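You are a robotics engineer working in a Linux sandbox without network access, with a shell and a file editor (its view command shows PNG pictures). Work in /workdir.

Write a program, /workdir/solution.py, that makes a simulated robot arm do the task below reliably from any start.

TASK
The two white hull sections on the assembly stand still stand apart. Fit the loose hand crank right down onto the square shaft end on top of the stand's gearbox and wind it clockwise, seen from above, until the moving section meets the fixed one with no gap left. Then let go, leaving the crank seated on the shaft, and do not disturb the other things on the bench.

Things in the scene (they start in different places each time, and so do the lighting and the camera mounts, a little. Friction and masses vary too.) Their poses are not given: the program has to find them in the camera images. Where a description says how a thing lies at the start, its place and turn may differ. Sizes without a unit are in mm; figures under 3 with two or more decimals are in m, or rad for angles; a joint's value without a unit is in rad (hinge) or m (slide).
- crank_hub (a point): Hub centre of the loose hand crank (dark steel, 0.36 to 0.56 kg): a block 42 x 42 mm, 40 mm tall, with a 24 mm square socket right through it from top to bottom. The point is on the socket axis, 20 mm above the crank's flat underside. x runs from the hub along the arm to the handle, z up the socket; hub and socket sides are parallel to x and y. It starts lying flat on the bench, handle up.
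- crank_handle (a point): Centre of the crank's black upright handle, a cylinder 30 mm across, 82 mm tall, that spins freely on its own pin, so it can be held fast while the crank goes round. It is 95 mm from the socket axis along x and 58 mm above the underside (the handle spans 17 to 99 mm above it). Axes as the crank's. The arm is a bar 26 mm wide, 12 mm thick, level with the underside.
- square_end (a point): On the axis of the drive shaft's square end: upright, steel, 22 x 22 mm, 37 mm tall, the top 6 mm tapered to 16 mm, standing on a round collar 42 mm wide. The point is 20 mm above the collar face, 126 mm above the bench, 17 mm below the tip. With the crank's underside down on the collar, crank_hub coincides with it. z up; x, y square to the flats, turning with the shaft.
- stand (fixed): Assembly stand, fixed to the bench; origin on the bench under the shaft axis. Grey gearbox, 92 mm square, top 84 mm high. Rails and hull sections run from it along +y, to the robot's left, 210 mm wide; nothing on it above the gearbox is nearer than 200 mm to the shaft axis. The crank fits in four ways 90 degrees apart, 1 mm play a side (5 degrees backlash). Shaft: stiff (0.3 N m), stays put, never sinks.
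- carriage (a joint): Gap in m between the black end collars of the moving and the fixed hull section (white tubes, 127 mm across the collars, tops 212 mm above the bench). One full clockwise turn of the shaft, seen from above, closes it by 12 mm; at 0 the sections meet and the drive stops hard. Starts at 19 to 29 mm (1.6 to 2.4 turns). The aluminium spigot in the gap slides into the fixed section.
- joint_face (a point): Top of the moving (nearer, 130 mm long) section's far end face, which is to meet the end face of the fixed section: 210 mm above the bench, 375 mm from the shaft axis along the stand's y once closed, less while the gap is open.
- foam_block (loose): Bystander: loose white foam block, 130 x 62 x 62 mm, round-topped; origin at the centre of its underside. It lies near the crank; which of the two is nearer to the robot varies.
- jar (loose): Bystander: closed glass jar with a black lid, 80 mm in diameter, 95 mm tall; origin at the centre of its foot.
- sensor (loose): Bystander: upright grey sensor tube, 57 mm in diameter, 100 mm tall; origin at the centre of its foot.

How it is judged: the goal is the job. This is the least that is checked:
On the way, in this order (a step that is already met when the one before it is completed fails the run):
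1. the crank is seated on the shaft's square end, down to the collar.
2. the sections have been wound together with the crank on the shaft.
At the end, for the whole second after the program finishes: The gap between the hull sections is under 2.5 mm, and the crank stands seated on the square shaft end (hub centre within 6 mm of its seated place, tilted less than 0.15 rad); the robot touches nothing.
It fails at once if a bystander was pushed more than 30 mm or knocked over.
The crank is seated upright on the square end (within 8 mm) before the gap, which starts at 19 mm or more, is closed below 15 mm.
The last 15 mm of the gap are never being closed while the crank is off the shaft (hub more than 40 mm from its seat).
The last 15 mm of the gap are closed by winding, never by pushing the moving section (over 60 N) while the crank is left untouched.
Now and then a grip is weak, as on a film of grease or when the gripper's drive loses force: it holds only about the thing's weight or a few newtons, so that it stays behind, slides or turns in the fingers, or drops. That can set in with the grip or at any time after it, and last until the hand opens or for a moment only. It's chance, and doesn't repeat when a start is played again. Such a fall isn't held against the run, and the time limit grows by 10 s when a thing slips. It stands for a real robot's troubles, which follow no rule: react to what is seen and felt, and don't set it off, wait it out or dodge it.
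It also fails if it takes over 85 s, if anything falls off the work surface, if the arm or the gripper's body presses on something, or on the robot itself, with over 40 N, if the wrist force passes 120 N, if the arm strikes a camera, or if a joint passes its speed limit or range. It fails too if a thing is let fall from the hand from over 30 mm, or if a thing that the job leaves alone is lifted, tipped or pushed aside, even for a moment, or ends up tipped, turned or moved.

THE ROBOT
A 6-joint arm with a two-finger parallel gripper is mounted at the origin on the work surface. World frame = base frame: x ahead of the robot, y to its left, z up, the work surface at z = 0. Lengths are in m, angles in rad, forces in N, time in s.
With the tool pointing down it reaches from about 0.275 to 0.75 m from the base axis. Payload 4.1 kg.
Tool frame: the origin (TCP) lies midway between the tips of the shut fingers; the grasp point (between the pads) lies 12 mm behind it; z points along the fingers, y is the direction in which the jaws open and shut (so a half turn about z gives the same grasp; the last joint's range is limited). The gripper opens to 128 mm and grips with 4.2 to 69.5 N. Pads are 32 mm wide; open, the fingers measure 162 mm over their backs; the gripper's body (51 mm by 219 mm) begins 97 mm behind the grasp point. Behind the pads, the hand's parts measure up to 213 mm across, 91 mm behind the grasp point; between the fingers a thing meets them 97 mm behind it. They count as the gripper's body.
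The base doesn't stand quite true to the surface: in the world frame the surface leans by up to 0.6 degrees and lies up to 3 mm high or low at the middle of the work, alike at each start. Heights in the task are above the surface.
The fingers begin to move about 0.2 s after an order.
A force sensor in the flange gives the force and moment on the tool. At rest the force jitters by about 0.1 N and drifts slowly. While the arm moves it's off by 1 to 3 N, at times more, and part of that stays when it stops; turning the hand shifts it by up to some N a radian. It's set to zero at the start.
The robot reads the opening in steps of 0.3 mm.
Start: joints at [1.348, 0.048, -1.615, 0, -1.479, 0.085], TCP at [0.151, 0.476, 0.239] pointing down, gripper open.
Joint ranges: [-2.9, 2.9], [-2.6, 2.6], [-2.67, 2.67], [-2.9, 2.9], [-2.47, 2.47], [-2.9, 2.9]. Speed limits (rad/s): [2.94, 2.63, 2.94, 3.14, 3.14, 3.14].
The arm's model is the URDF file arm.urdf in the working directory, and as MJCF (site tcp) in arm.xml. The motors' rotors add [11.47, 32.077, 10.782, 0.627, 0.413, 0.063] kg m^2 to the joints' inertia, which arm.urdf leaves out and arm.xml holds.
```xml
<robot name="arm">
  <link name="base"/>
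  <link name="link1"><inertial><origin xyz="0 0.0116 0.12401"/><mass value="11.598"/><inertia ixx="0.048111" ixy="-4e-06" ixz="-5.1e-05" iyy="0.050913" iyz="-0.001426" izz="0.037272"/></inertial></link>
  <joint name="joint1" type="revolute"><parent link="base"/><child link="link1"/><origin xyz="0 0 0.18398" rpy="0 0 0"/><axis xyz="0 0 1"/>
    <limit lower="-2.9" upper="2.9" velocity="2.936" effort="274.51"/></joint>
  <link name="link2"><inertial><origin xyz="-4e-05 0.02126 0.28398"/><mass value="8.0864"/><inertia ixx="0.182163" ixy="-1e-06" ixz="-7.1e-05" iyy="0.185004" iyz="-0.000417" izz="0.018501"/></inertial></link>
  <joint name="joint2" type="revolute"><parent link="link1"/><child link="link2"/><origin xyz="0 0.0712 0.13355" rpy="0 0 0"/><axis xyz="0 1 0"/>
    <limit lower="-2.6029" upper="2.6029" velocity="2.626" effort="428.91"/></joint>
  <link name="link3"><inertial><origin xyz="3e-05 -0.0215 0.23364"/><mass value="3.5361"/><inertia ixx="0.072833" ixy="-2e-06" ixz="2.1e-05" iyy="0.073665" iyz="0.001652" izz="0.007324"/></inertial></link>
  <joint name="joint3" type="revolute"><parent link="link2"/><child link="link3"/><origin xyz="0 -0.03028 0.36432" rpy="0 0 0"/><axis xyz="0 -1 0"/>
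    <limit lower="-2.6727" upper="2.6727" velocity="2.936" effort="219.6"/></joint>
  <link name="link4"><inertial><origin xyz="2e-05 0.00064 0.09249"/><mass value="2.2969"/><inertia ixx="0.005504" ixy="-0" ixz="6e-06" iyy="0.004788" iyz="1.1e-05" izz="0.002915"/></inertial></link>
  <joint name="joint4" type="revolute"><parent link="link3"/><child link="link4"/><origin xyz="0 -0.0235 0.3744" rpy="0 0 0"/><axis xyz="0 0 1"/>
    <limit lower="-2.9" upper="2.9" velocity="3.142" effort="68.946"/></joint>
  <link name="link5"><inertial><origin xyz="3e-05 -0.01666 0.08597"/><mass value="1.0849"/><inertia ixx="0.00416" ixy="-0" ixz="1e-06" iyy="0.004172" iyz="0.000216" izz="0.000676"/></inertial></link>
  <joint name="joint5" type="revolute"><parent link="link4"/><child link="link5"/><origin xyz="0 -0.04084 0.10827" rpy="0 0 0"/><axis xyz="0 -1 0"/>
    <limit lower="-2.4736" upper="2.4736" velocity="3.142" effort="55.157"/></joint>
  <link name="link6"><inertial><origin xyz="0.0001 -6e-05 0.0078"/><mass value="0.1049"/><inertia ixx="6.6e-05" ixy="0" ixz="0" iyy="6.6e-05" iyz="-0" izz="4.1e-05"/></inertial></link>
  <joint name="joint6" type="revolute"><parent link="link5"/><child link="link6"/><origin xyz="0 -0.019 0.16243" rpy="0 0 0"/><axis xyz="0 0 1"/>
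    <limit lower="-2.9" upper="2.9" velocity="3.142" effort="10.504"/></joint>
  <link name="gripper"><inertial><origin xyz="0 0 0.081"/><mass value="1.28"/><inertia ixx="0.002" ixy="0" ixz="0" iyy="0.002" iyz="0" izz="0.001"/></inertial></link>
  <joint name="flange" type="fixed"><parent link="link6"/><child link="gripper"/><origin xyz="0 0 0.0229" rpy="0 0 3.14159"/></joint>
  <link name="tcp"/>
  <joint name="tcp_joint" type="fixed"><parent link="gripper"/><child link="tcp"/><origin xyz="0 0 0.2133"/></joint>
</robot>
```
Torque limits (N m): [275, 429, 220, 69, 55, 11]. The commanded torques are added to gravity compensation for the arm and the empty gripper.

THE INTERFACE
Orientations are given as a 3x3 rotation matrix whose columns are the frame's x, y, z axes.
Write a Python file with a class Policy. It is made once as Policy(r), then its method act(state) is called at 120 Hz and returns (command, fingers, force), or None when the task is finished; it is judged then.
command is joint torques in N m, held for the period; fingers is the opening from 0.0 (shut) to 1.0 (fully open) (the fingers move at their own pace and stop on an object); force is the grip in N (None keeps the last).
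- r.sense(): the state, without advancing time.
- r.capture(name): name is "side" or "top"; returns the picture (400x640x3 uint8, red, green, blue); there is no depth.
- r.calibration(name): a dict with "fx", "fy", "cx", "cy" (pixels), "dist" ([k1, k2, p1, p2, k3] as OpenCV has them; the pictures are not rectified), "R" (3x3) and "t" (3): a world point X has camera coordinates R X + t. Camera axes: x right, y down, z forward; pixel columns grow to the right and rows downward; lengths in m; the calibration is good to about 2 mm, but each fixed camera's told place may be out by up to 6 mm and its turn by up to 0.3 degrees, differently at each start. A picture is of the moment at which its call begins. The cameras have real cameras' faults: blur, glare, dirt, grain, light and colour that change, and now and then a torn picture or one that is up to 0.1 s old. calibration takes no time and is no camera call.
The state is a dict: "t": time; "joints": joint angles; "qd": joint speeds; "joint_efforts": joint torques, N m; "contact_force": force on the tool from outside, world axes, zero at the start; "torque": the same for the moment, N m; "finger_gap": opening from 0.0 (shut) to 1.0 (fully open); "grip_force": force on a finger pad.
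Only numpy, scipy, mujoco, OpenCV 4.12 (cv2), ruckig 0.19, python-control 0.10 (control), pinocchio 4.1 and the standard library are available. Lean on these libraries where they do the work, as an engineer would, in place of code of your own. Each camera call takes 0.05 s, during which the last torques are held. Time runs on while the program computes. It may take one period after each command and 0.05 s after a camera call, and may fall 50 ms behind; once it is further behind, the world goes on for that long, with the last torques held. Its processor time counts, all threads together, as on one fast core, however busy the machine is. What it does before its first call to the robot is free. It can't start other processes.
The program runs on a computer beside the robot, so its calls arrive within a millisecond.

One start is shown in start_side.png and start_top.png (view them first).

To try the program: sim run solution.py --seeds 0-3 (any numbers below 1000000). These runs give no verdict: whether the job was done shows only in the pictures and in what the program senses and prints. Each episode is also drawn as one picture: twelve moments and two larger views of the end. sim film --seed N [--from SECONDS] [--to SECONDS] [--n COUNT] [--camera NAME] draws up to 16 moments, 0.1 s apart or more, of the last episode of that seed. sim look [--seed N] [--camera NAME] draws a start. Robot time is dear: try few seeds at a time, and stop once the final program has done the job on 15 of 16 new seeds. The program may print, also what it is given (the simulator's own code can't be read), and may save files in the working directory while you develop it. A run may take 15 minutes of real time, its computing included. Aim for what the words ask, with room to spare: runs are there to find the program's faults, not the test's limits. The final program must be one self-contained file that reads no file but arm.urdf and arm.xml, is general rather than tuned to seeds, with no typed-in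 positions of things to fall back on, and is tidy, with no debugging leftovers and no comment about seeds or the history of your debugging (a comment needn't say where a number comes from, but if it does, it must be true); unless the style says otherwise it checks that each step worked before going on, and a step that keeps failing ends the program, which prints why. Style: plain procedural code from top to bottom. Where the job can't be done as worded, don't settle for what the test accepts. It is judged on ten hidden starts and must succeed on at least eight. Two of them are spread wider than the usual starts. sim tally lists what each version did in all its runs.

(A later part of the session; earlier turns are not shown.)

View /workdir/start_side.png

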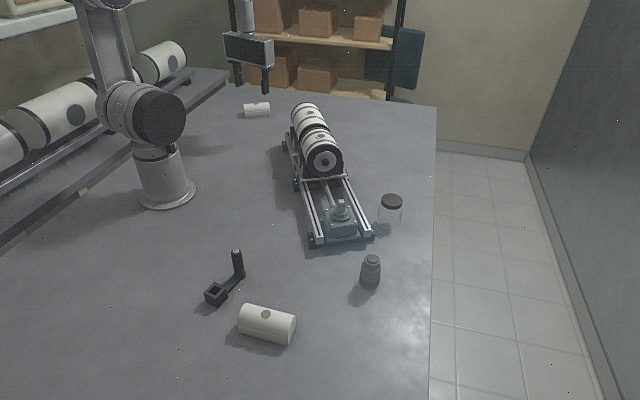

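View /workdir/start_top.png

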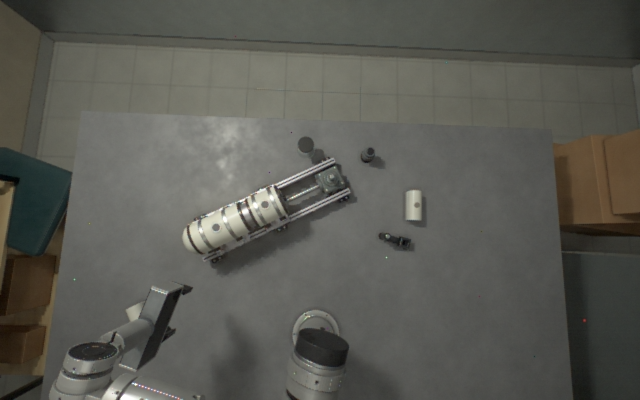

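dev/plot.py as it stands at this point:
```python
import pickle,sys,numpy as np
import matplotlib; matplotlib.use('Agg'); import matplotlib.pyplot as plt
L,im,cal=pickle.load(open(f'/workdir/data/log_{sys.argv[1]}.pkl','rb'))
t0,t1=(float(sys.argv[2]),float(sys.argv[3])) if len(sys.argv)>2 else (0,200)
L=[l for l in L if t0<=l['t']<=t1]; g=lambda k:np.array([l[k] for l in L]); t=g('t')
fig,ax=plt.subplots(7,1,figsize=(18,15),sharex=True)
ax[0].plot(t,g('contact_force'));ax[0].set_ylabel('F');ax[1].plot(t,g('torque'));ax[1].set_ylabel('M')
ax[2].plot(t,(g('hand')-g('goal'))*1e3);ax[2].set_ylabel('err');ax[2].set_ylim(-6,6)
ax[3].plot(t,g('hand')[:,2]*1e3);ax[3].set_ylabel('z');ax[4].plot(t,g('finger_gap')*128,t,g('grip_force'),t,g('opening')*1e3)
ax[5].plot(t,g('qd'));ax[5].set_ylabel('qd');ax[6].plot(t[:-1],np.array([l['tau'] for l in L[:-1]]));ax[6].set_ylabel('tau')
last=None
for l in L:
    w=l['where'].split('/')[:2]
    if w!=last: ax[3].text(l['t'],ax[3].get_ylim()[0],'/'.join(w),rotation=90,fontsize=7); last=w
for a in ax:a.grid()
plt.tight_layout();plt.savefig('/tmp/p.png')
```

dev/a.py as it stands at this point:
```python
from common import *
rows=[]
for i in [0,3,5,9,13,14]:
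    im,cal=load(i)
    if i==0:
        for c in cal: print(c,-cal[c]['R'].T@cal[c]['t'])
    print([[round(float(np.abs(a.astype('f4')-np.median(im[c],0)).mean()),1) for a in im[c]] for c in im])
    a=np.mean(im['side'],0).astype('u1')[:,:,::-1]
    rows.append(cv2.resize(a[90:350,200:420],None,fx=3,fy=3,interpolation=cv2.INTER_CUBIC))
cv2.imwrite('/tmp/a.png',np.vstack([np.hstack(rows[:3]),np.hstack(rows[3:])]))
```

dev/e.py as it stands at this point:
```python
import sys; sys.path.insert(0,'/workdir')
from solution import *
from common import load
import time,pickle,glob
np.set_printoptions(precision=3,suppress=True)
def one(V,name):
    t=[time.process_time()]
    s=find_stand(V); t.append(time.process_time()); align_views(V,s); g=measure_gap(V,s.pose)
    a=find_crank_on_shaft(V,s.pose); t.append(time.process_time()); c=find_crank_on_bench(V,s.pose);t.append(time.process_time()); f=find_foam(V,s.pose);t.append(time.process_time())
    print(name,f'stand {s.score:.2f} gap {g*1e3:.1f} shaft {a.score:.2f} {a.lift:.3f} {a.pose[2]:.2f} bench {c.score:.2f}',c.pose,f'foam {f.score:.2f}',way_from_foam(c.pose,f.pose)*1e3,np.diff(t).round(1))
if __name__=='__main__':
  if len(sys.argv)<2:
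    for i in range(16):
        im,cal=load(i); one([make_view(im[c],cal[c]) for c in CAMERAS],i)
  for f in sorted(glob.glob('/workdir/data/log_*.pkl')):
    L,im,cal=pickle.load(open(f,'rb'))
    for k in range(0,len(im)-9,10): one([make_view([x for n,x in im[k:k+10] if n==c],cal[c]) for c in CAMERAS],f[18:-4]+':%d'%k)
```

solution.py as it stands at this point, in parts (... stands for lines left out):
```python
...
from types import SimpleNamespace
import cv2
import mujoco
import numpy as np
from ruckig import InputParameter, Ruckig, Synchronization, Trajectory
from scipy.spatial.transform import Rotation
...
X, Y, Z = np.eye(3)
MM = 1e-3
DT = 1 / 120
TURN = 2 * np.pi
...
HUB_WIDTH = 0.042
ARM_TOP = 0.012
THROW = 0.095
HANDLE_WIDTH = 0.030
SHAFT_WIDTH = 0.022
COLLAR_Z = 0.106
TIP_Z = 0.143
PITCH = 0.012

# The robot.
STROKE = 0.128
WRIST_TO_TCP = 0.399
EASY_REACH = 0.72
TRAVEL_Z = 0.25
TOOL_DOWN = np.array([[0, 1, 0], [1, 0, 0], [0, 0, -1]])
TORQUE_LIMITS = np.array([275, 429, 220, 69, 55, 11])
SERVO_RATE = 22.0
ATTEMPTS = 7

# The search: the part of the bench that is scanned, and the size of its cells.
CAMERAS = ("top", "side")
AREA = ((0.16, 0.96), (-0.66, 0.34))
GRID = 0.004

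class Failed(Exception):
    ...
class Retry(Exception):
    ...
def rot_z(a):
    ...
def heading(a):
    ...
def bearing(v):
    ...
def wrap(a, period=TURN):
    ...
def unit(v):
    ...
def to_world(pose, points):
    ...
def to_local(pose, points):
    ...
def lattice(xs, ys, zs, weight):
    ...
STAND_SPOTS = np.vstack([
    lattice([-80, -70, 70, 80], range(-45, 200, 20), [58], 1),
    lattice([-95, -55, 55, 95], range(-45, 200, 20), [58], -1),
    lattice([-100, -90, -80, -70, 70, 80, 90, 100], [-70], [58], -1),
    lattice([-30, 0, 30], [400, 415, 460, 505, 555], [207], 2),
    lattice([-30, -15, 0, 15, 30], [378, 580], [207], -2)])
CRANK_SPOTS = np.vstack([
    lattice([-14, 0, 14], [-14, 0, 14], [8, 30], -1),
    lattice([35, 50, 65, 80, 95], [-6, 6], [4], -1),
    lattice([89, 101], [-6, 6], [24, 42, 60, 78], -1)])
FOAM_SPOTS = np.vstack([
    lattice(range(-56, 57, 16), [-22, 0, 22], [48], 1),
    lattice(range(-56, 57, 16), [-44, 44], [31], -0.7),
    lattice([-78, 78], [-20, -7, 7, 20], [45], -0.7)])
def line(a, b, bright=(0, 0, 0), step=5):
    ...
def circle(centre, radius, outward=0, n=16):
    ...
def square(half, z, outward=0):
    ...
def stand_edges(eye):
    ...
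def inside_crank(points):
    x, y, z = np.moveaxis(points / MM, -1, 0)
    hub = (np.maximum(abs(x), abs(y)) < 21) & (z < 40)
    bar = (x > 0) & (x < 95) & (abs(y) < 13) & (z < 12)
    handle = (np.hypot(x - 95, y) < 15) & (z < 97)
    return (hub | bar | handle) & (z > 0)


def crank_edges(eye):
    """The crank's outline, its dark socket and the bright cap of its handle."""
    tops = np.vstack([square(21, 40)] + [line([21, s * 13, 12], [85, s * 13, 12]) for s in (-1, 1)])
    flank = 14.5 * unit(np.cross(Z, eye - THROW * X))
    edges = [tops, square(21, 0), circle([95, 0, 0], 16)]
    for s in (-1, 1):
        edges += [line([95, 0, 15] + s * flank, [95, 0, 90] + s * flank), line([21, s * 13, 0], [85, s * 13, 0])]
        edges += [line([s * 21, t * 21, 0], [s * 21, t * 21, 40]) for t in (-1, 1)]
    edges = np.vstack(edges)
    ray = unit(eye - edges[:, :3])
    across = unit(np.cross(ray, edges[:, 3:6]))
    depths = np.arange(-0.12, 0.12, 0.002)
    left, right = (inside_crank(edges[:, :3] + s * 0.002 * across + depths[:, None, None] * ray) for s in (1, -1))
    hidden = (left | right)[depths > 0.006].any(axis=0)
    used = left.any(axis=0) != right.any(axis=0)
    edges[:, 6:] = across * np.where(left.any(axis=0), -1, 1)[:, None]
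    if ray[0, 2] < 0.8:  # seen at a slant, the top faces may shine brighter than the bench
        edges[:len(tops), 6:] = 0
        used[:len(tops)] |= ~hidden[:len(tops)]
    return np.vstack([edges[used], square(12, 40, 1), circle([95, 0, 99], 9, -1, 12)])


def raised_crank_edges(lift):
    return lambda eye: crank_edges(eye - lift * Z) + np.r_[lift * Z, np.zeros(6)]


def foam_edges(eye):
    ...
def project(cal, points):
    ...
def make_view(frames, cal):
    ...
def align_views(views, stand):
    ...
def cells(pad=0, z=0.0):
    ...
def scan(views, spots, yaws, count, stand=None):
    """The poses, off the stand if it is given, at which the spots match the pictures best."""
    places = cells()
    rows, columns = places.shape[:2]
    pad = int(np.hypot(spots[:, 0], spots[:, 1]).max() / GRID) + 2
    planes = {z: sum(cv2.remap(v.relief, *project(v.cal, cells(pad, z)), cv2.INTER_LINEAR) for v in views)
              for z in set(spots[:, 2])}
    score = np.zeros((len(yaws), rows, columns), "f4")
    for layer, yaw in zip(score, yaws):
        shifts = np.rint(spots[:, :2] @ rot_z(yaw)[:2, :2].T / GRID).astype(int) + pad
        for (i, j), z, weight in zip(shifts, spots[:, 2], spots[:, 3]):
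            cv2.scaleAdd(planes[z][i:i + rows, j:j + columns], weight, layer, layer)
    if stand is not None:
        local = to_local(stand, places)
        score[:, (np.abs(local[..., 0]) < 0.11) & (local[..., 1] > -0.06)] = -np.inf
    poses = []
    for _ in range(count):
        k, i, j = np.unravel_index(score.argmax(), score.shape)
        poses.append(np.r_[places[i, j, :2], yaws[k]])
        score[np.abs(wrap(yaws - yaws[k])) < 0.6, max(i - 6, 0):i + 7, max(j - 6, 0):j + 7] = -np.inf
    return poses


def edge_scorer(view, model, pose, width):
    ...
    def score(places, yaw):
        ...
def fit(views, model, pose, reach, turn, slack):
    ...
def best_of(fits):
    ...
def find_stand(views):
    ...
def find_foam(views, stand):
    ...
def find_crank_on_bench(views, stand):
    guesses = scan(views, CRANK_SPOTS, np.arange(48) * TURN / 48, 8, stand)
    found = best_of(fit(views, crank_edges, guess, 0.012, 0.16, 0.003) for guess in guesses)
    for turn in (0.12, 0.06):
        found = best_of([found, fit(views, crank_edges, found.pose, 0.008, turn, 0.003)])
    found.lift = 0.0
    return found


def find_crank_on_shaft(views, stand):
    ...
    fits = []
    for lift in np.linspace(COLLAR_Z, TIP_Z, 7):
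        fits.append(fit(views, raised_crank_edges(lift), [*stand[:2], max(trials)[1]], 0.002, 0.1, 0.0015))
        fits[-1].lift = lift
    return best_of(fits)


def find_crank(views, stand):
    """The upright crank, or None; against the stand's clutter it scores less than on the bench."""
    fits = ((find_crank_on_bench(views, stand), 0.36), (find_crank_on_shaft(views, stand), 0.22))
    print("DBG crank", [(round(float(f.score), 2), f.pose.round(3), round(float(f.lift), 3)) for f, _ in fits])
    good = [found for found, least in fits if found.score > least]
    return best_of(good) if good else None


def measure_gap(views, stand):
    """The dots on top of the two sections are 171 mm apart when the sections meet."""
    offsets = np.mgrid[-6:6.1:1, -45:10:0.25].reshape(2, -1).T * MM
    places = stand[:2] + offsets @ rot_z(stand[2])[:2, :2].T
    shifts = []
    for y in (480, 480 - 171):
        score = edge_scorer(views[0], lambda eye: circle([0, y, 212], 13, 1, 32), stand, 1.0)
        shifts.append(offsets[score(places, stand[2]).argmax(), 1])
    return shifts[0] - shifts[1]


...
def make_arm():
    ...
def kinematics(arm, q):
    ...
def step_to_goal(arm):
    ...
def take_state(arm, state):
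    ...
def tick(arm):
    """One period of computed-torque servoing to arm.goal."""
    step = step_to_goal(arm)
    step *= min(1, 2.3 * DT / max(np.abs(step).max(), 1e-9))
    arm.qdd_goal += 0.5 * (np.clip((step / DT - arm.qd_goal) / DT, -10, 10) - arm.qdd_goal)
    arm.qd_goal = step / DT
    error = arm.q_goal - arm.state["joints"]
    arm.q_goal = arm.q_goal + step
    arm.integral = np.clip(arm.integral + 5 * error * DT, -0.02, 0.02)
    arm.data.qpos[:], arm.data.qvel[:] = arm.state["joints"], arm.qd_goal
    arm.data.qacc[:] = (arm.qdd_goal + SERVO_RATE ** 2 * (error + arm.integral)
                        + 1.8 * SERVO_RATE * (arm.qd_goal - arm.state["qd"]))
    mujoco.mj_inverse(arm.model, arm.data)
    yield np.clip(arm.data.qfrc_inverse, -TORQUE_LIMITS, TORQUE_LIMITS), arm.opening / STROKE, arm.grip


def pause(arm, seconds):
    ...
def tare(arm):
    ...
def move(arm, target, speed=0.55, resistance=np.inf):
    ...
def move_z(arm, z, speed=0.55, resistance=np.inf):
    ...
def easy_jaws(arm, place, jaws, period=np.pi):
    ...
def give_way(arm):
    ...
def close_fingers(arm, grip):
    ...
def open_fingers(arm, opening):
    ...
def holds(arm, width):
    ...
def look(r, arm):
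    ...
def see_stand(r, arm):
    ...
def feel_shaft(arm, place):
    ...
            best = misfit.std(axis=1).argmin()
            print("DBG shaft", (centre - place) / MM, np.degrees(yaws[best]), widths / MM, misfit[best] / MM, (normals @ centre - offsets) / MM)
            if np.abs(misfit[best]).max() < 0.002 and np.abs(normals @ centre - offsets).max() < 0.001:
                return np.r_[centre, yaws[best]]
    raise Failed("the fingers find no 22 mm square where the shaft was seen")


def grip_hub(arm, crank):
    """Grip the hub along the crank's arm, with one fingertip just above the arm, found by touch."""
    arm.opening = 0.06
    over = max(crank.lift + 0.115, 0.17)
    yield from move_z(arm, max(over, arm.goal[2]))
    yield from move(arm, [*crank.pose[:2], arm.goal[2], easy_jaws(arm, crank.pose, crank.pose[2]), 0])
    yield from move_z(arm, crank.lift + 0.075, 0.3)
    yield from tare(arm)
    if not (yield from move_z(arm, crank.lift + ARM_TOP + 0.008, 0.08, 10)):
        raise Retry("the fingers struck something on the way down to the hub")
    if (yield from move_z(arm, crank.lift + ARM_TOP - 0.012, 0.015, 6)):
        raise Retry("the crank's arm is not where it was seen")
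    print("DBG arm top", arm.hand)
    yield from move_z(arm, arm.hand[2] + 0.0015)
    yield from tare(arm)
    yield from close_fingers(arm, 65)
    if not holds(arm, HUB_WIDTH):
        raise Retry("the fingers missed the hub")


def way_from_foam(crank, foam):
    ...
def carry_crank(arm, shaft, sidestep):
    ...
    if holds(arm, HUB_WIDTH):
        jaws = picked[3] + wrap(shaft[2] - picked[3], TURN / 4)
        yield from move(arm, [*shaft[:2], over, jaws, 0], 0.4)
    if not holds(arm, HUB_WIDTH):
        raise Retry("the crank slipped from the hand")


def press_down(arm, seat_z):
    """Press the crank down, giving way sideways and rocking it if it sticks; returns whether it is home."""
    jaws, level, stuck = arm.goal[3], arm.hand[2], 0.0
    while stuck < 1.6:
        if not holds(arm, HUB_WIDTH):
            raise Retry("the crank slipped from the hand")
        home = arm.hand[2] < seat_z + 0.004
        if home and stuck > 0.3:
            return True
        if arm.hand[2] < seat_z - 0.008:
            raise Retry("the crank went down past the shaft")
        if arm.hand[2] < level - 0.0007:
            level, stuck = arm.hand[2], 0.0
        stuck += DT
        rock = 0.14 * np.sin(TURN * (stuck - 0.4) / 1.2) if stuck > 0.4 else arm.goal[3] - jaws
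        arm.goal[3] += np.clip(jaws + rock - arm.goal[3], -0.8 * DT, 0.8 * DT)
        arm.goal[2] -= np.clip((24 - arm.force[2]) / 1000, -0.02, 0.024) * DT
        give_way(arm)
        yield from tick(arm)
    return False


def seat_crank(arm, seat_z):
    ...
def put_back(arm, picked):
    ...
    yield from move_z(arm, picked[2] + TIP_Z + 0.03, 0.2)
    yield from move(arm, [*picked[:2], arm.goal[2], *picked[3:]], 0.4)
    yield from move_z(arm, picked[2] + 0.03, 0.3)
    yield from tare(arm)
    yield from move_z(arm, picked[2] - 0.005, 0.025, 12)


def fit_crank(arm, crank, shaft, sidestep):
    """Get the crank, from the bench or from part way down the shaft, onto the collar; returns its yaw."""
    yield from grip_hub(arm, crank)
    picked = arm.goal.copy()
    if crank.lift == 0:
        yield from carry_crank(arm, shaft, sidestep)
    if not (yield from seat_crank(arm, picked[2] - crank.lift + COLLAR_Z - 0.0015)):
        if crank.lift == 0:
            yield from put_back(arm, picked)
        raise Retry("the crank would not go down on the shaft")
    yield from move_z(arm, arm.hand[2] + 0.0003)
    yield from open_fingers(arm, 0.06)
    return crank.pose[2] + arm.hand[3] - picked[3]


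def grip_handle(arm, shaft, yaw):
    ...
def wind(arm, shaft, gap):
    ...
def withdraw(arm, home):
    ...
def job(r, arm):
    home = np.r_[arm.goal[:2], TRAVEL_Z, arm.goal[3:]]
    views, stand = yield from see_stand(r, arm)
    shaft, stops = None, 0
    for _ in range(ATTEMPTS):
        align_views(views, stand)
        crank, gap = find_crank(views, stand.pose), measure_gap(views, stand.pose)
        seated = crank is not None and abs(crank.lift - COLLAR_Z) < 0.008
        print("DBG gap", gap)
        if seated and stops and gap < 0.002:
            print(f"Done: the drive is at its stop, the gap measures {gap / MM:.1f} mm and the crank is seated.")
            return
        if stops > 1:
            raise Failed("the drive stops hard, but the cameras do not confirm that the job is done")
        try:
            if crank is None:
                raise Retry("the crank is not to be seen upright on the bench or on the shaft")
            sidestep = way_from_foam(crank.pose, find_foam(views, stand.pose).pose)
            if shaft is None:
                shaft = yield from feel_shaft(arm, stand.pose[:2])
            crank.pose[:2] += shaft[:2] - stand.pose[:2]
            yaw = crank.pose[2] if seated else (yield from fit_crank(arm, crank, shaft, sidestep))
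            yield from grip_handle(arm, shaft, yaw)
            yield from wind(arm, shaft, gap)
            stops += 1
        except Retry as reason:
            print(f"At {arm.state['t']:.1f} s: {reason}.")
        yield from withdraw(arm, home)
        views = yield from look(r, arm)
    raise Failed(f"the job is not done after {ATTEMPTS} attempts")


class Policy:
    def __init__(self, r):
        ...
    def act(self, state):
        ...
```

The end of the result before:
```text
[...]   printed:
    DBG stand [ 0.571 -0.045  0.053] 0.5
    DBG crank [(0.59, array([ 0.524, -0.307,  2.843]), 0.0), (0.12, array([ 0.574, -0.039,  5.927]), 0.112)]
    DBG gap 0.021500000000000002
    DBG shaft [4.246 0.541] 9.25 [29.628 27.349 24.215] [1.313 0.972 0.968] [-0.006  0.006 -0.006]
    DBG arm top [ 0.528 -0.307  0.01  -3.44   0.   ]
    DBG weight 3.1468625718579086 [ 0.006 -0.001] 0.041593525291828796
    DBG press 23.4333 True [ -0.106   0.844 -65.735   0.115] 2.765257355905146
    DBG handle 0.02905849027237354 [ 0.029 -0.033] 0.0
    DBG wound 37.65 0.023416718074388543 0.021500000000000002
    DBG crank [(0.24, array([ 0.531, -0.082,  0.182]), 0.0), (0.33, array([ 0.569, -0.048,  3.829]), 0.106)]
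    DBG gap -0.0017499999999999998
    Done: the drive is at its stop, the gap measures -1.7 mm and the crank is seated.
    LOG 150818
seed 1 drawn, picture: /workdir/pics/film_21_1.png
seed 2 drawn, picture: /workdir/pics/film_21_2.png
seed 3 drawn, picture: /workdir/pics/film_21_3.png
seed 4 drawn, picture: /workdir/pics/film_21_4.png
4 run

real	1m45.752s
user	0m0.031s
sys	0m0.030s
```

```bash
cd /workdir/dev; cat > g.py <<'E'
import sys; sys.path.insert(0,'/workdir')
from solution import *
import pickle,glob
def draw(view,model,pose,half,z):
    e=model(to_local(pose,-view.cal['R'].T@view.cal['t'])); u,v=project(view.cal,to_world(pose,e[:,:3]))
    c=project(view.cal,to_world(pose,np.array([0.04,0,.04+z])))
    u0,v0=int(c[0])-half,int(c[1])-half
    g=cv2.getRectSubPix(view.grey,(2*half+1,2*half+1),(u0+half,v0+half)); g=cv2.normalize(g,None,0,255,cv2.NORM_MINMAX).astype('u1')
    k=320/(2*half+1); g=cv2.cvtColor(cv2.resize(g,(320,320),interpolation=cv2.INTER_CUBIC),cv2.COLOR_GRAY2BGR)
    for a,b in zip(u,v): cv2.circle(g,(int((a-u0+.5)*k),int((b-v0+.5)*k)),1,(0,0,255),-1)
    return g
T=[]
for f in sorted(glob.glob('/workdir/data/log_*.pkl'))[:12]:
    L,im,cal=pickle.load(open(f,'rb'))
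    mk=lambda im:[make_view([x for n,x in im if n==c],cal[c]) for c in CAMERAS]
    s=find_stand(mk(im[:10])); V=mk(im[-10:]); align_views(V,s); a=find_crank_on_shaft(V,s.pose); print(f,a.score,a.lift)
    T.append(np.vstack([draw(v,raised_crank_edges(a.lift),[*p,a.pose[2]],h,a.lift) for v,p,h in zip(V,a.places,(26,40))]))
    w=[l for l in L if 'grip_hub/tare' in l['where'] or 'carry_crank/tare' in l['where']]
    out=[]
    for k in range(0,len(w),22): out.append(np.r_[np.mean([l['contact_force'][2] for l in w[k+12:k+22]]),np.mean([l['torque'][:2] for l in w[k+12:k+22]],0)].round(2).tolist())
    print(out)
cv2.imwrite('/tmp/a.png',np.vstack([np.hstack((T+[T[0]*0]*6)[k:k+6]) for k in range(0,len(T),6)]))
E
python g.py; python plot.py 120579 40 66
```

View /tmp/a.png

View /tmp/p.png

```text
/workdir/data/log_118227.pkl 0.3406610628578337 0.106
[[-0.12, 0.01, -0.02], [0.15, -0.0, -0.02], [-1.66, 0.23, -0.11], [-5.32, -0.14, 0.06], [0.03, 0.0, -0.01]]
/workdir/data/log_120579.pkl 0.3396512858458557 0.106
[[-0.39, -0.03, 0.01], [-0.41, -0.03, 0.01], [-2.56, -0.02, -0.12], [-4.42, 0.06, -0.1], [-0.57, -0.03, 0.02], [-0.9, -0.03, 0.02], [-2.47, -0.01, -0.11], [-4.31, 0.07, -0.1], [0.14, -0.04, 0.01], [0.06, -0.03, 0.01], [-0.72, -0.04, -0.07], [-4.46, 0.06, -0.1]]
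/workdir/data/log_150818.pkl 0.3304238227698038 0.106
[[0.01, 0.12, -0.18], [0.22, 0.13, -0.17], [-1.9, 0.15, -0.1], [-5.09, 0.08, -0.37]]
/workdir/data/log_240600.pkl 0.2595018904691461 0.106
[[0.13, 0.03, 0.04], [-0.01, 0.03, 0.04], [-2.31, 0.05, 0.09], [-5.11, 0.06, -0.15]]
/workdir/data/log_26172.pkl 0.3772767883783163 0.106
[]
```

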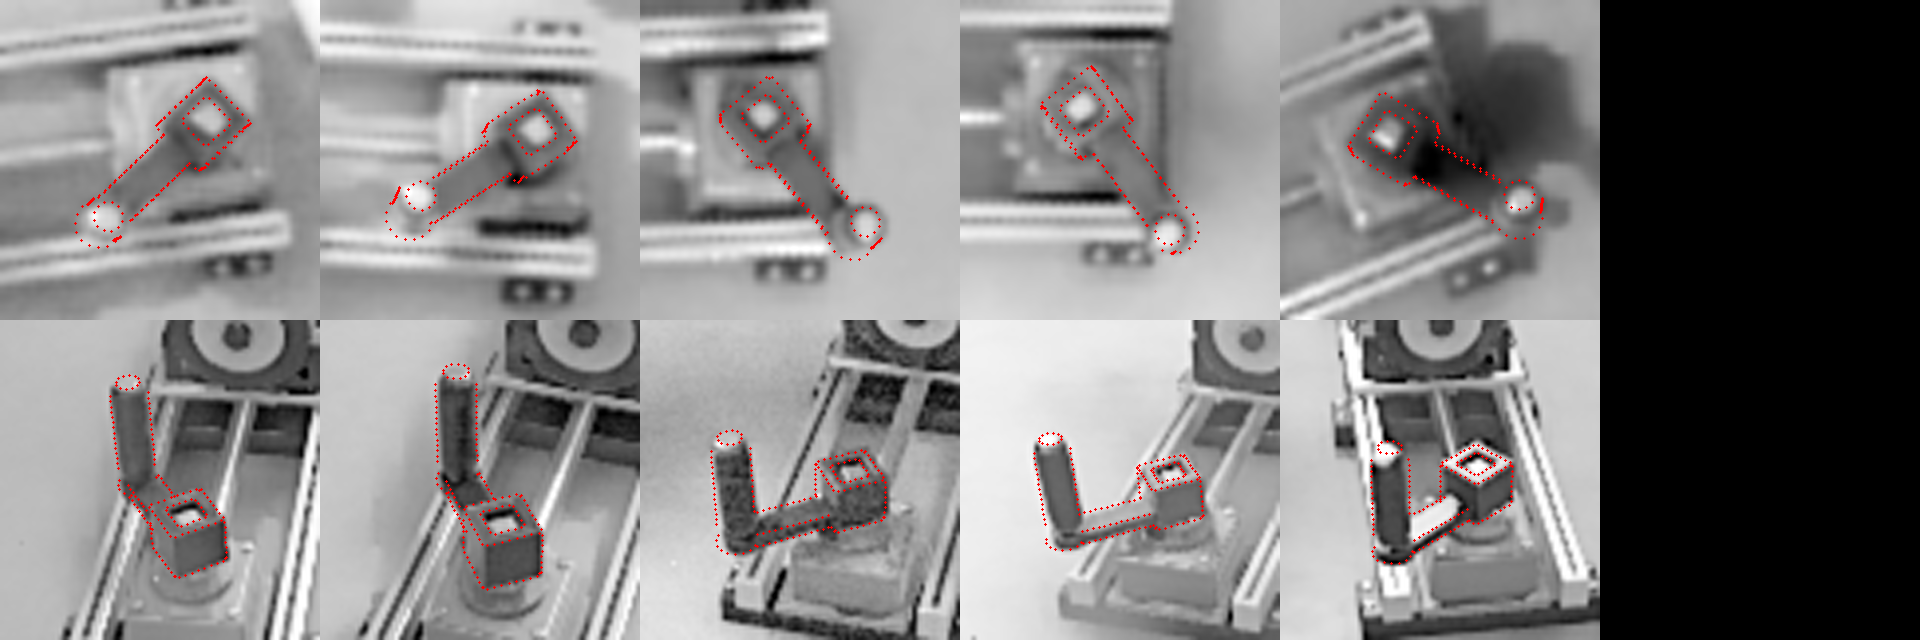

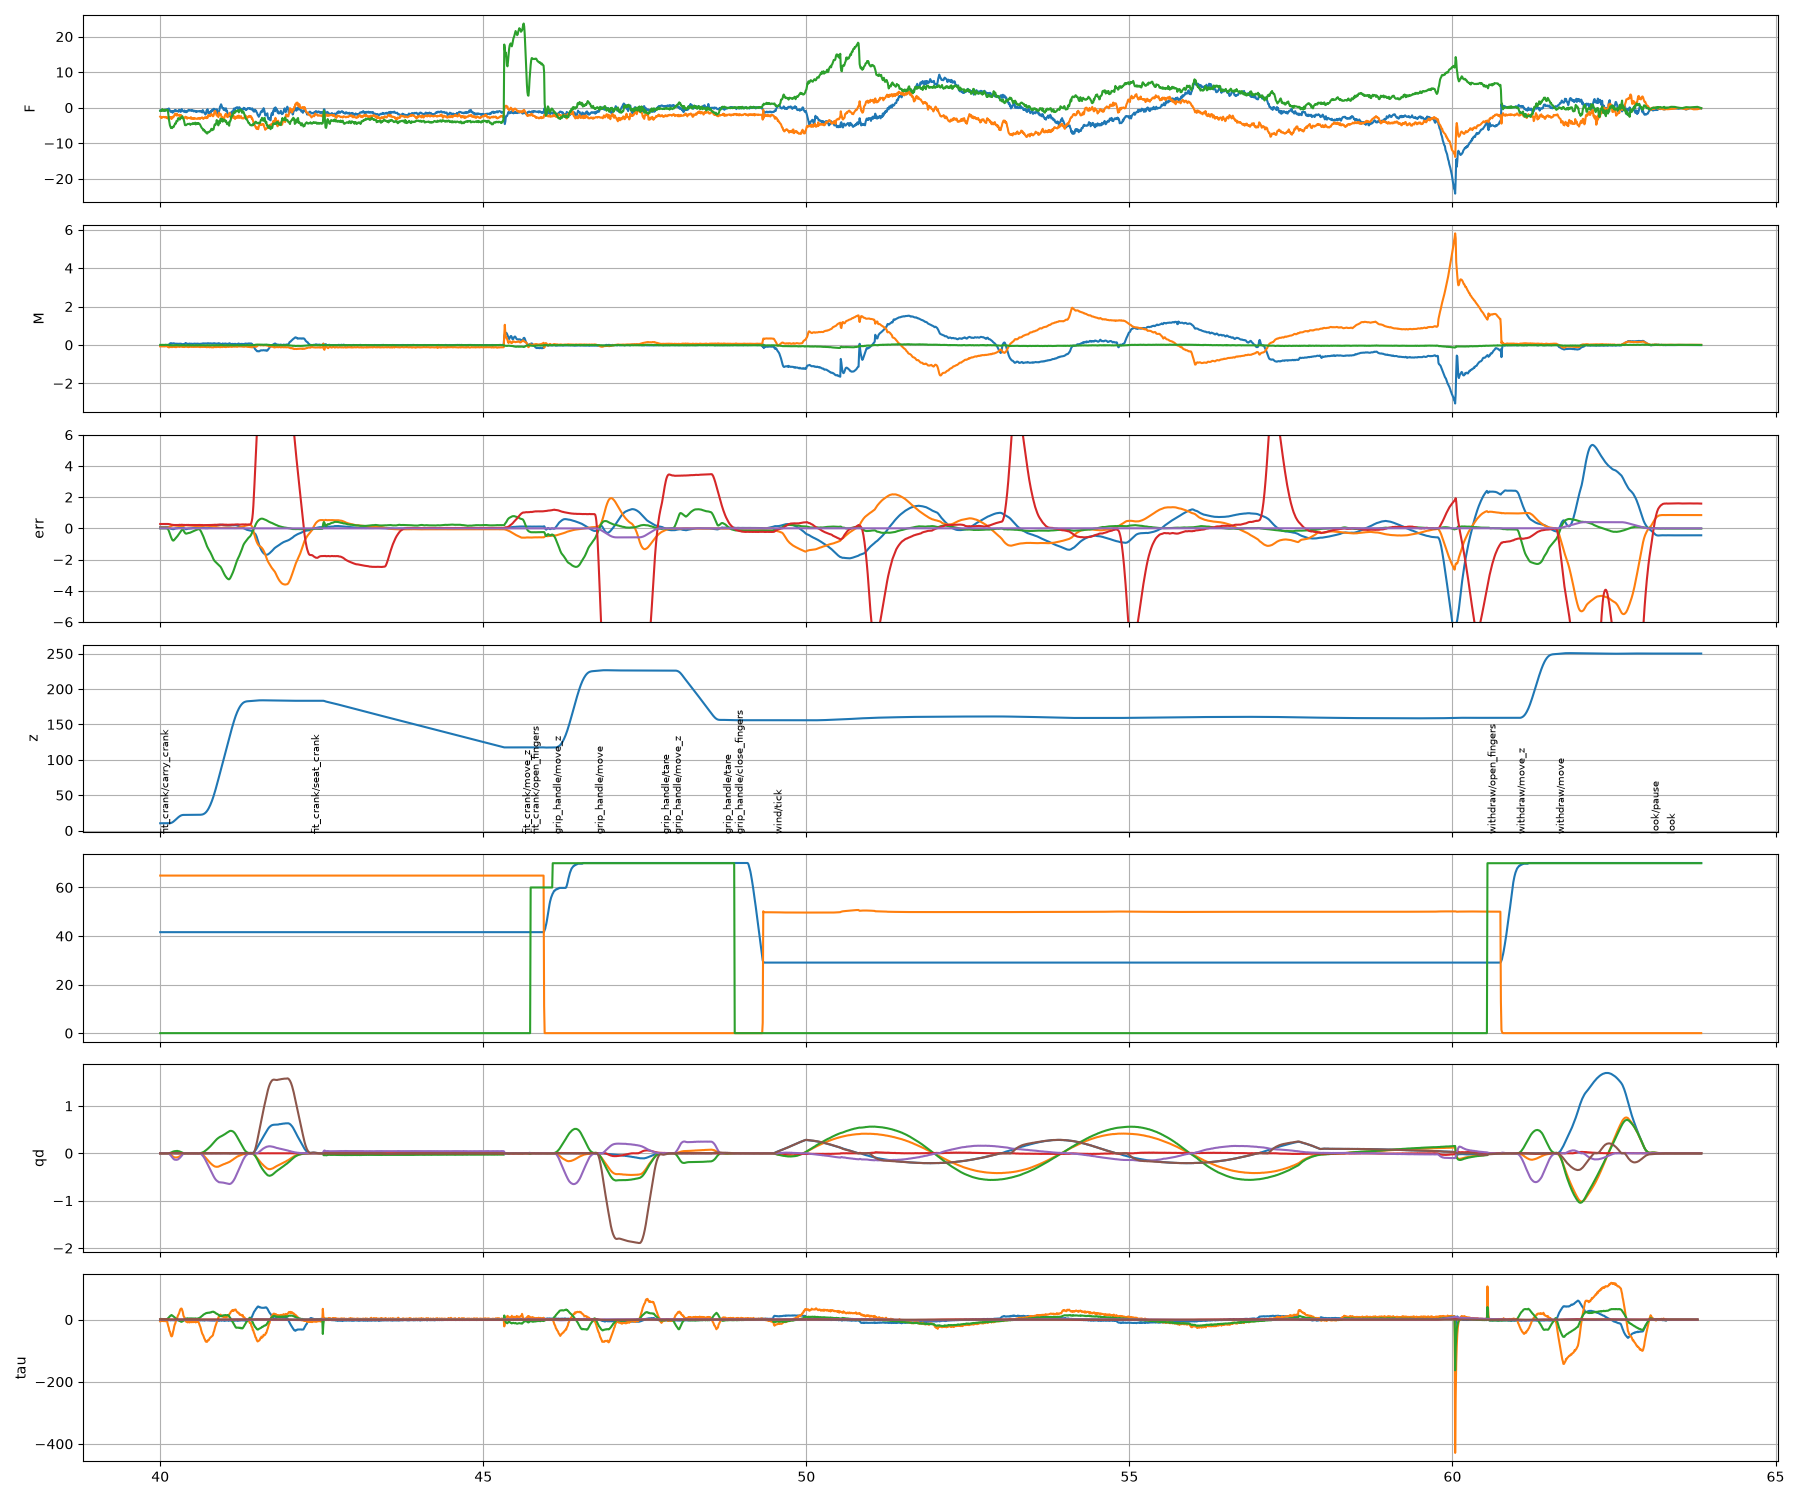

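```bash
cd /workdir; python - <<'E'
s=open('solution.py').read()
def rep(a,b):
    global s
    assert s.count(a)==1,(s.count(a),a); s=s.replace(a,b)
def between(a,b,new):
    global s
    i=s.index(a); j=s.index(b,i); s=s[:i]+new+s[j:]
rep('''def crank_edges(eye):
    """The crank's outline, its dark socket and the bright cap of its handle."""''','''def crank_outline(eye):
    """The crank's outline and the bright cap of its handle."""''')
rep('''square(12, 40, 1), circle([95, 0, 99], 9, -1, 12)])
''','''circle([95, 0, 99], 9, -1, 12)])


def loose_crank_edges(eye):
    """With no shaft in it, the socket is a dark square."""
    return np.vstack([crank_outline(eye), square(12, 40, 1)])
''')
rep("lambda eye: crank_edges(eye - lift","lambda eye: crank_outline(eye - lift")
s=s.replace("views, crank_edges,","views, loose_crank_edges,")
rep('''        local = to_local(stand, places)
        score[:, (np.abs(local[..., 0]) < 0.11) & (local[..., 1] > -0.06)] = -np.inf
''','''        x, y, _ = np.moveaxis(to_local(stand, places), -1, 0)
        score[:, (np.abs(x) < np.where(y > 0.15, 0.22, 0.11)) & (y > -0.06)] = -np.inf
''')
rep("The poses, off the stand if it is given, at which","The poses, clear of the stand and its hull if that is given, at which")
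between("def find_crank(views","def measure_gap",'''def find_crank(views, stand):
    """The crank, upright on the shaft or on the bench; None if it is neither."""
    on_shaft, on_bench = find_crank_on_shaft(views, stand), find_crank_on_bench(views, stand)
    print("DBG crank", [(round(float(f.score), 2), f.pose.round(3), round(float(f.lift), 3)) for f in (on_shaft, on_bench)])
    if on_shaft.score > max(0.28, on_bench.score - 0.1):
        return on_shaft
    return on_bench if on_bench.score > 0.38 else None


''')
rep("-10, 10) - arm.qdd_goal)","-JOINT_ACCELERATIONS, JOINT_ACCELERATIONS)\n                           - arm.qdd_goal)")
between("    arm.qdd_goal += ","    arm.qd_goal = step","    acceleration = np.clip((step / DT - arm.qd_goal) / DT, -ACCELERATION_LIMITS, ACCELERATION_LIMITS)\n    arm.qdd_goal += 0.5 * (acceleration - arm.qdd_goal)\n")
rep("SERVO_RATE = 22.0\n","ACCELERATION_LIMITS = np.array([6, 5, 7, 10, 10, 10])\nSERVO_RATE = 22.0\n")
between("def grip_hub","def press_down",'''def feel_collar_height(arm, shaft):
    """Touch the shaft's tip with the shut fingers; returns the height of the collar's face."""
    yield from move(arm, [*shaft[:2], TIP_Z + 0.011, *arm.goal[3:]])
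    arm.opening = 0.0
    yield from pause(arm, 0.3)
    yield from tare(arm)
    if (yield from move_z(arm, TIP_Z - 0.01, 0.015, 6)):
        raise Failed("the shaft's tip is not to be felt")
    collar_z = arm.hand[2] - (TIP_Z - COLLAR_Z)
    print("DBG collar", collar_z, arm.gap)
    yield from move_z(arm, TIP_Z + 0.03)
    return collar_z


def from_box(pose, box, points):
    """The level vectors from a box, given by two corners in the pose's frame, out to the points."""
    local = to_local(pose, points)[..., :2]
    return (local - np.clip(local, *box)) @ rot_z(pose[2])[:2, :2].T


def plan_grip(crank, stand, foam):
    """Jaws along the crank's arm, unless the hand has no room that way and more across it.

    Also returns a sidestep for the lift, away from the foam block if the handle stands close to it.
    """
    fingers = lattice([-47, -30, 30, 47], [-16, 0, 16], [0], 0)[:, :3]
    body = lattice(range(-110, 111, 10), [-26, 0, 26], [0], 0)[:, :3]
    room = []
    for turn in (0, TURN / 4):
        hand = crank.pose + [0, 0, turn]
        room.append(min(np.linalg.norm(from_box(pose, box, to_world(hand, part)), axis=1).min()
                        for pose, box, part in ((stand, STAND_BOX, fingers), (foam, FOAM_BOX, fingers),
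                                                (stand, SHAFT_BOX, body))))
    print("DBG room", np.array(room) / MM)
    across = crank.lift == 0 and room[0] < min(0.006, room[1])
    away = from_box(foam, FOAM_BOX, to_world(crank.pose, THROW * X))
    return across, 0.006 * unit(away) if 0 < np.linalg.norm(away) < 0.03 else np.zeros(2)


def grip_hub(arm, crank, across):
    """Grip the hub; returns the height of the crank's underside.

    That height is found by touch: a fingertip comes down on the crank's arm, or, across, on the bench.
    """
    arm.opening = 0.06
    floor = 0 if across else ARM_TOP
    jaws = easy_jaws(arm, crank.pose, crank.pose[2] + across * TURN / 4)
    yield from move_z(arm, max(crank.lift + 0.115, arm.goal[2]))
    yield from move(arm, [*crank.pose[:2], arm.goal[2], jaws, 0])
    yield from move_z(arm, crank.lift + 0.115)
    yield from tare(arm)
    if not (yield from move_z(arm, crank.lift + floor + 0.008, 0.1, 12)):
        raise Retry("the hand struck something on the way down to the hub")
    if (yield from move_z(arm, crank.lift + floor - 0.012, 0.015, 6)):
        raise Retry("the crank is not where it was seen")
    underside = arm.hand[2] - floor
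    print("DBG underside", underside)
    yield from move_z(arm, underside + ARM_TOP + 0.0015)
    yield from tare(arm)
    yield from close_fingers(arm, 65)
    if not holds(arm, HUB_WIDTH):
        raise Retry("the fingers missed the hub")
    return underside


def carry_crank(arm, shaft, sidestep):
    """Lift the crank, weigh it, and hold it over the shaft, square to the flats."""
    picked = arm.goal.copy()
    yield from move(arm, picked + [*sidestep, 0.012, 0, 0], 0.1)
    weight = -(yield from tare(arm))[2]
    print("DBG weight", weight, sidestep, arm.gap)
    if weight < 2.5 or not holds(arm, HUB_WIDTH):
        yield from move_z(arm, picked[2], 0.03, 15)
        raise Retry("the crank did not come up with the hand")
    over = picked[2] + TIP_Z + 0.03
    yield from move_z(arm, over, 0.35)
    if holds(arm, HUB_WIDTH):
        jaws = picked[3] + wrap(shaft[2] - picked[3], TURN / 4)
        yield from move(arm, [*shaft[:2], over, jaws, 0], 0.4)
    if not holds(arm, HUB_WIDTH):
        raise Retry("the crank slipped from the hand")


''')
rep("seat_z + 0.004","seat_z + 0.002")
rep("arm.hand[2] < seat_z - 0.008","arm.hand[2] < seat_z - 0.006")
between("def fit_crank","    yield from move_z(arm, arm.hand[2] + 0.0003)",'''def fit_crank(arm, crank, shaft, collar_z, across, sidestep):
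    """Get the crank, from the bench or from part way down the shaft, onto the collar; returns its yaw."""
    underside = yield from grip_hub(arm, crank, across)
    picked = arm.goal.copy()
    if crank.lift == 0:
        yield from carry_crank(arm, shaft, sidestep)
    if not (yield from seat_crank(arm, collar_z + picked[2] - underside)):
        if crank.lift == 0:
            yield from put_back(arm, picked)
        raise Retry("the crank would not go down on the shaft")
''')
rep('''            sidestep = way_from_foam(crank.pose, find_foam(views, stand.pose).pose)
''','''            across, sidestep = plan_grip(crank, stand.pose, find_foam(views, stand.pose).pose)
''')
rep('''stand.pose[:2])
            crank.pose''','''stand.pose[:2])
                collar_z = yield from feel_collar_height(arm, shaft)
            crank.pose''')
rep("fit_crank(arm, crank, shaft, sidestep))","fit_crank(arm, crank, shaft, collar_z, across, sidestep))")
rep("PITCH = 0.012\n","PITCH = 0.012\nFOAM_BOX = ((-0.065, -0.031), (0.065, 0.031))\nSTAND_BOX = ((-0.105, -0.055), (0.105, 0.63))\nSHAFT_BOX = ((-0.016, -0.016), (0.016, 0.016))\n")
open('solution.py','w').write(s)
E
sed -i 's/way_from_foam(c.pose,f.pose)\*1e3/plan_grip(c,s.pose,f.pose)/' dev/e.py; cd dev; python e.py | paste - - | cut -c1-200
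```

```text
DBG room [50.969 17.092]	0 stand 0.50 gap 23.5 shaft 0.19 0.143 4.92 bench 0.62 [ 0.536 -0.307  4.022] foam 0.41 (np.False_, array([0., 0.])) [1.5 1.5 1.1 0.2]
DBG room [47.16  71.642]	1 stand 0.47 gap 23.0 shaft 0.20 0.124 1.48 bench 0.51 [ 0.603 -0.28   3.284] foam 0.47 (np.False_, array([ 0.001, -0.006])) [1.  1.1 1.  0.2]
DBG room [ 99.134 131.92 ]	2 stand 0.57 gap 20.2 shaft 0.17 0.131 3.46 bench 0.60 [ 0.342 -0.313  1.059] foam 0.55 (np.False_, array([0., 0.])) [1.4 1.2 1.  0.2]
DBG room [105.906  75.828]	3 stand 0.53 gap 25.5 shaft 0.19 0.118 3.05 bench 0.63 [ 0.574 -0.389  3.772] foam 0.43 (np.False_, array([0., 0.])) [1.1 2.  1.7 0.4]
DBG room [59.852 84.704]	4 stand 0.50 gap 21.5 shaft 0.13 0.106 1.58 bench 0.59 [ 0.524 -0.307  2.843] foam 0.42 (np.False_, array([ 0.006, -0.001])) [1.4 1.6 1.3 0.2]
DBG room [73.845 72.163]	5 stand 0.46 gap 26.5 shaft 0.14 0.118 4.97 bench 0.56 [ 0.413 -0.25   1.351] foam 0.36 (np.False_, array([0., 0.])) [1.1 1.6 1.8 0.3]
DBG room [84.869 90.55 ]	6 stand 0.53 gap 23.5 shaft 0.11 0.112 1.96 bench 0.60 [ 0.441 -0.308  0.67 ] foam 0.49 (np.False_, array([0., 0.])) [1.5 1.1 1.3 0.2]
DBG room [56.994 83.326]	7 stand 0.52 gap 18.5 shaft 0.18 0.143 1.47 bench 0.62 [ 0.579 -0.17   4.35 ] foam 0.48 (np.False_, array([0., 0.])) [1.  1.1 1.1 0.2]
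DBG room [ 89.101 120.125]	8 stand 0.53 gap 22.3 shaft 0.14 0.118 1.23 bench 0.66 [ 0.398 -0.409  0.703] foam 0.47 (np.False_, array([0., 0.])) [1.6 1.1 1.2 0.3]
DBG room [28.445 17.602]	9 stand 0.49 gap 20.5 shaft 0.14 0.106 5.14 bench 0.58 [ 0.535 -0.205  3.98 ] foam 0.44 (np.False_, array([0., 0.])) [1.1 1.4 1.6 0.3]
DBG room [124.349 108.182]	10 stand 0.45 gap 21.0 shaft 0.13 0.112 2.02 bench 0.48 [ 0.413 -0.43   1.535] foam 0.37 (np.False_, array([0., 0.])) [1.4 1.6 1.6 0.2]
DBG room [31.944 56.717]	11 stand 0.48 gap 22.8 shaft 0.12 0.124 3.48 bench 0.51 [ 0.398 -0.287  4.73 ] foam 0.39 (np.False_, array([0., 0.])) [1.4 1.4 1.5 0.4]
DBG room [34.409  3.456]	12 stand 0.44 gap 26.2 shaft 0.11 0.112 1.94 bench 0.55 [ 0.55  -0.291  4.629] foam 0.42 (np.False_, array([0., 0.])) [1.2 1.7 1.3 0.3]
DBG room [76.28  35.116]	13 stand 0.55 gap 24.8 shaft 0.13 0.143 4.32 bench 0.57 [ 0.591 -0.144  0.078] foam 0.43 (np.False_, array([0., 0.])) [1.4 1.4 1.3 0.3]
DBG room [107.394 133.783]	14 stand 0.53 gap 25.8 shaft 0.12 0.124 3.40 bench 0.57 [ 0.415 -0.452  1.044] foam 0.42 (np.False_, array([0., 0.])) [1.3 2.  2.  0.2]
DBG room [28.393 26.789]	15 stand 0.52 gap 19.5 shaft 0.12 0.137 2.32 bench 0.57 [ 0.493 -0.28   2.362] foam 0.46 (np.False_, array([0., 0.])) [1.1 1.3 1.2 0.3]
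DBG room [ 99.116 131.877]	118227:0 stand 0.57 gap 20.8 shaft 0.17 0.131 3.46 bench 0.59 [ 0.343 -0.313  1.062] foam 0.55 (np.False_, array([0., 0.])) [1.7 2.  1.4 0.4]
DBG room [97.504 64.713]	118227:10 stand 0.52 gap 0.8 shaft 0.40 0.106 2.33 bench 0.22 [ 0.778 -0.23   1.631] foam 0.56 (np.False_, array([0., 0.])) [1.5 2.  1.6 0.5]
DBG room [105.36   75.211]	120579:0 stand 0.53 gap 25.8 shaft 0.19 0.118 3.05 bench 0.63 [ 0.574 -0.389  3.774] foam 0.43 (np.False_, array([0., 0.])) [1.6 2.1 1.7 0.3]
DBG room [105.456  75.333]	120579:10 stand 0.53 gap 25.8 shaft 0.19 0.118 3.05 bench 0.63 [ 0.574 -0.389  3.772] foam 0.43 (np.False_, array([0., 0.])) [1.3 2.2 2.  0.4]
DBG room [105.336  75.15 ]	120579:20 stand 0.53 gap 25.8 shaft 0.19 0.118 3.05 bench 0.63 [ 0.574 -0.389  3.775] foam 0.43 (np.False_, array([0., 0.])) [1.7 2.1 2.  0.3]
DBG room [37.235 12.818]	120579:30 stand 0.49 gap -0.5 shaft 0.40 0.106 2.16 bench 0.24 [ 0.793 -0.207  4.306] foam 0.44 (np.False_, array([0., 0.])) [1.2 1.8 1.3 0.3]
DBG room [60.071 84.835]	150818:0 stand 0.50 gap 21.5 shaft 0.14 0.112 5.94 bench 0.59 [ 0.524 -0.307  2.843] foam 0.42 (np.False_, array([ 0.006, -0.001])) [1.2 2.  1.7 0.3]
DBG room [0. 0.]	150818:10 stand 0.49 gap -2.0 shaft 0.38 0.106 3.81 bench 0.25 [ 0.531 -0.086  0.235] foam 0.43 (np.False_, array([0., 0.])) [1.7 2.2 1.9 0.5]
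DBG room [47.164 71.638]	240600:0 stand 0.47 gap 23.0 shaft 0.20 0.124 1.47 bench 0.51 [ 0.603 -0.281  3.281] foam 0.46 (np.False_, array([ 0.001, -0.006])) [1.9 2.4 2.  0.3]
DBG room [0. 0.]	240600:10 stand 0.43 gap 0.5 shaft 0.30 0.106 3.76 bench 0.22 [0.567 0.068 3.543] foam 0.45 (np.False_, array([0., 0.])) [1.6 2.  1.8 0.4]
DBG room [50.969 17.092]	26172:0 stand 0.50 gap 23.5 shaft 0.19 0.143 4.92 bench 0.62 [ 0.536 -0.307  4.022] foam 0.41 (np.False_, array([0., 0.])) [1.3 2.4 2.2 0.4]
DBG room [104.601 130.487]	26172:10 stand 0.43 gap 0.2 shaft 0.43 0.106 4.18 bench 0.20 [ 0.793 -0.174  1.393] foam 0.41 (np.False_, array([0., 0.])) [1.3 1.7 1.8 0.3]
```

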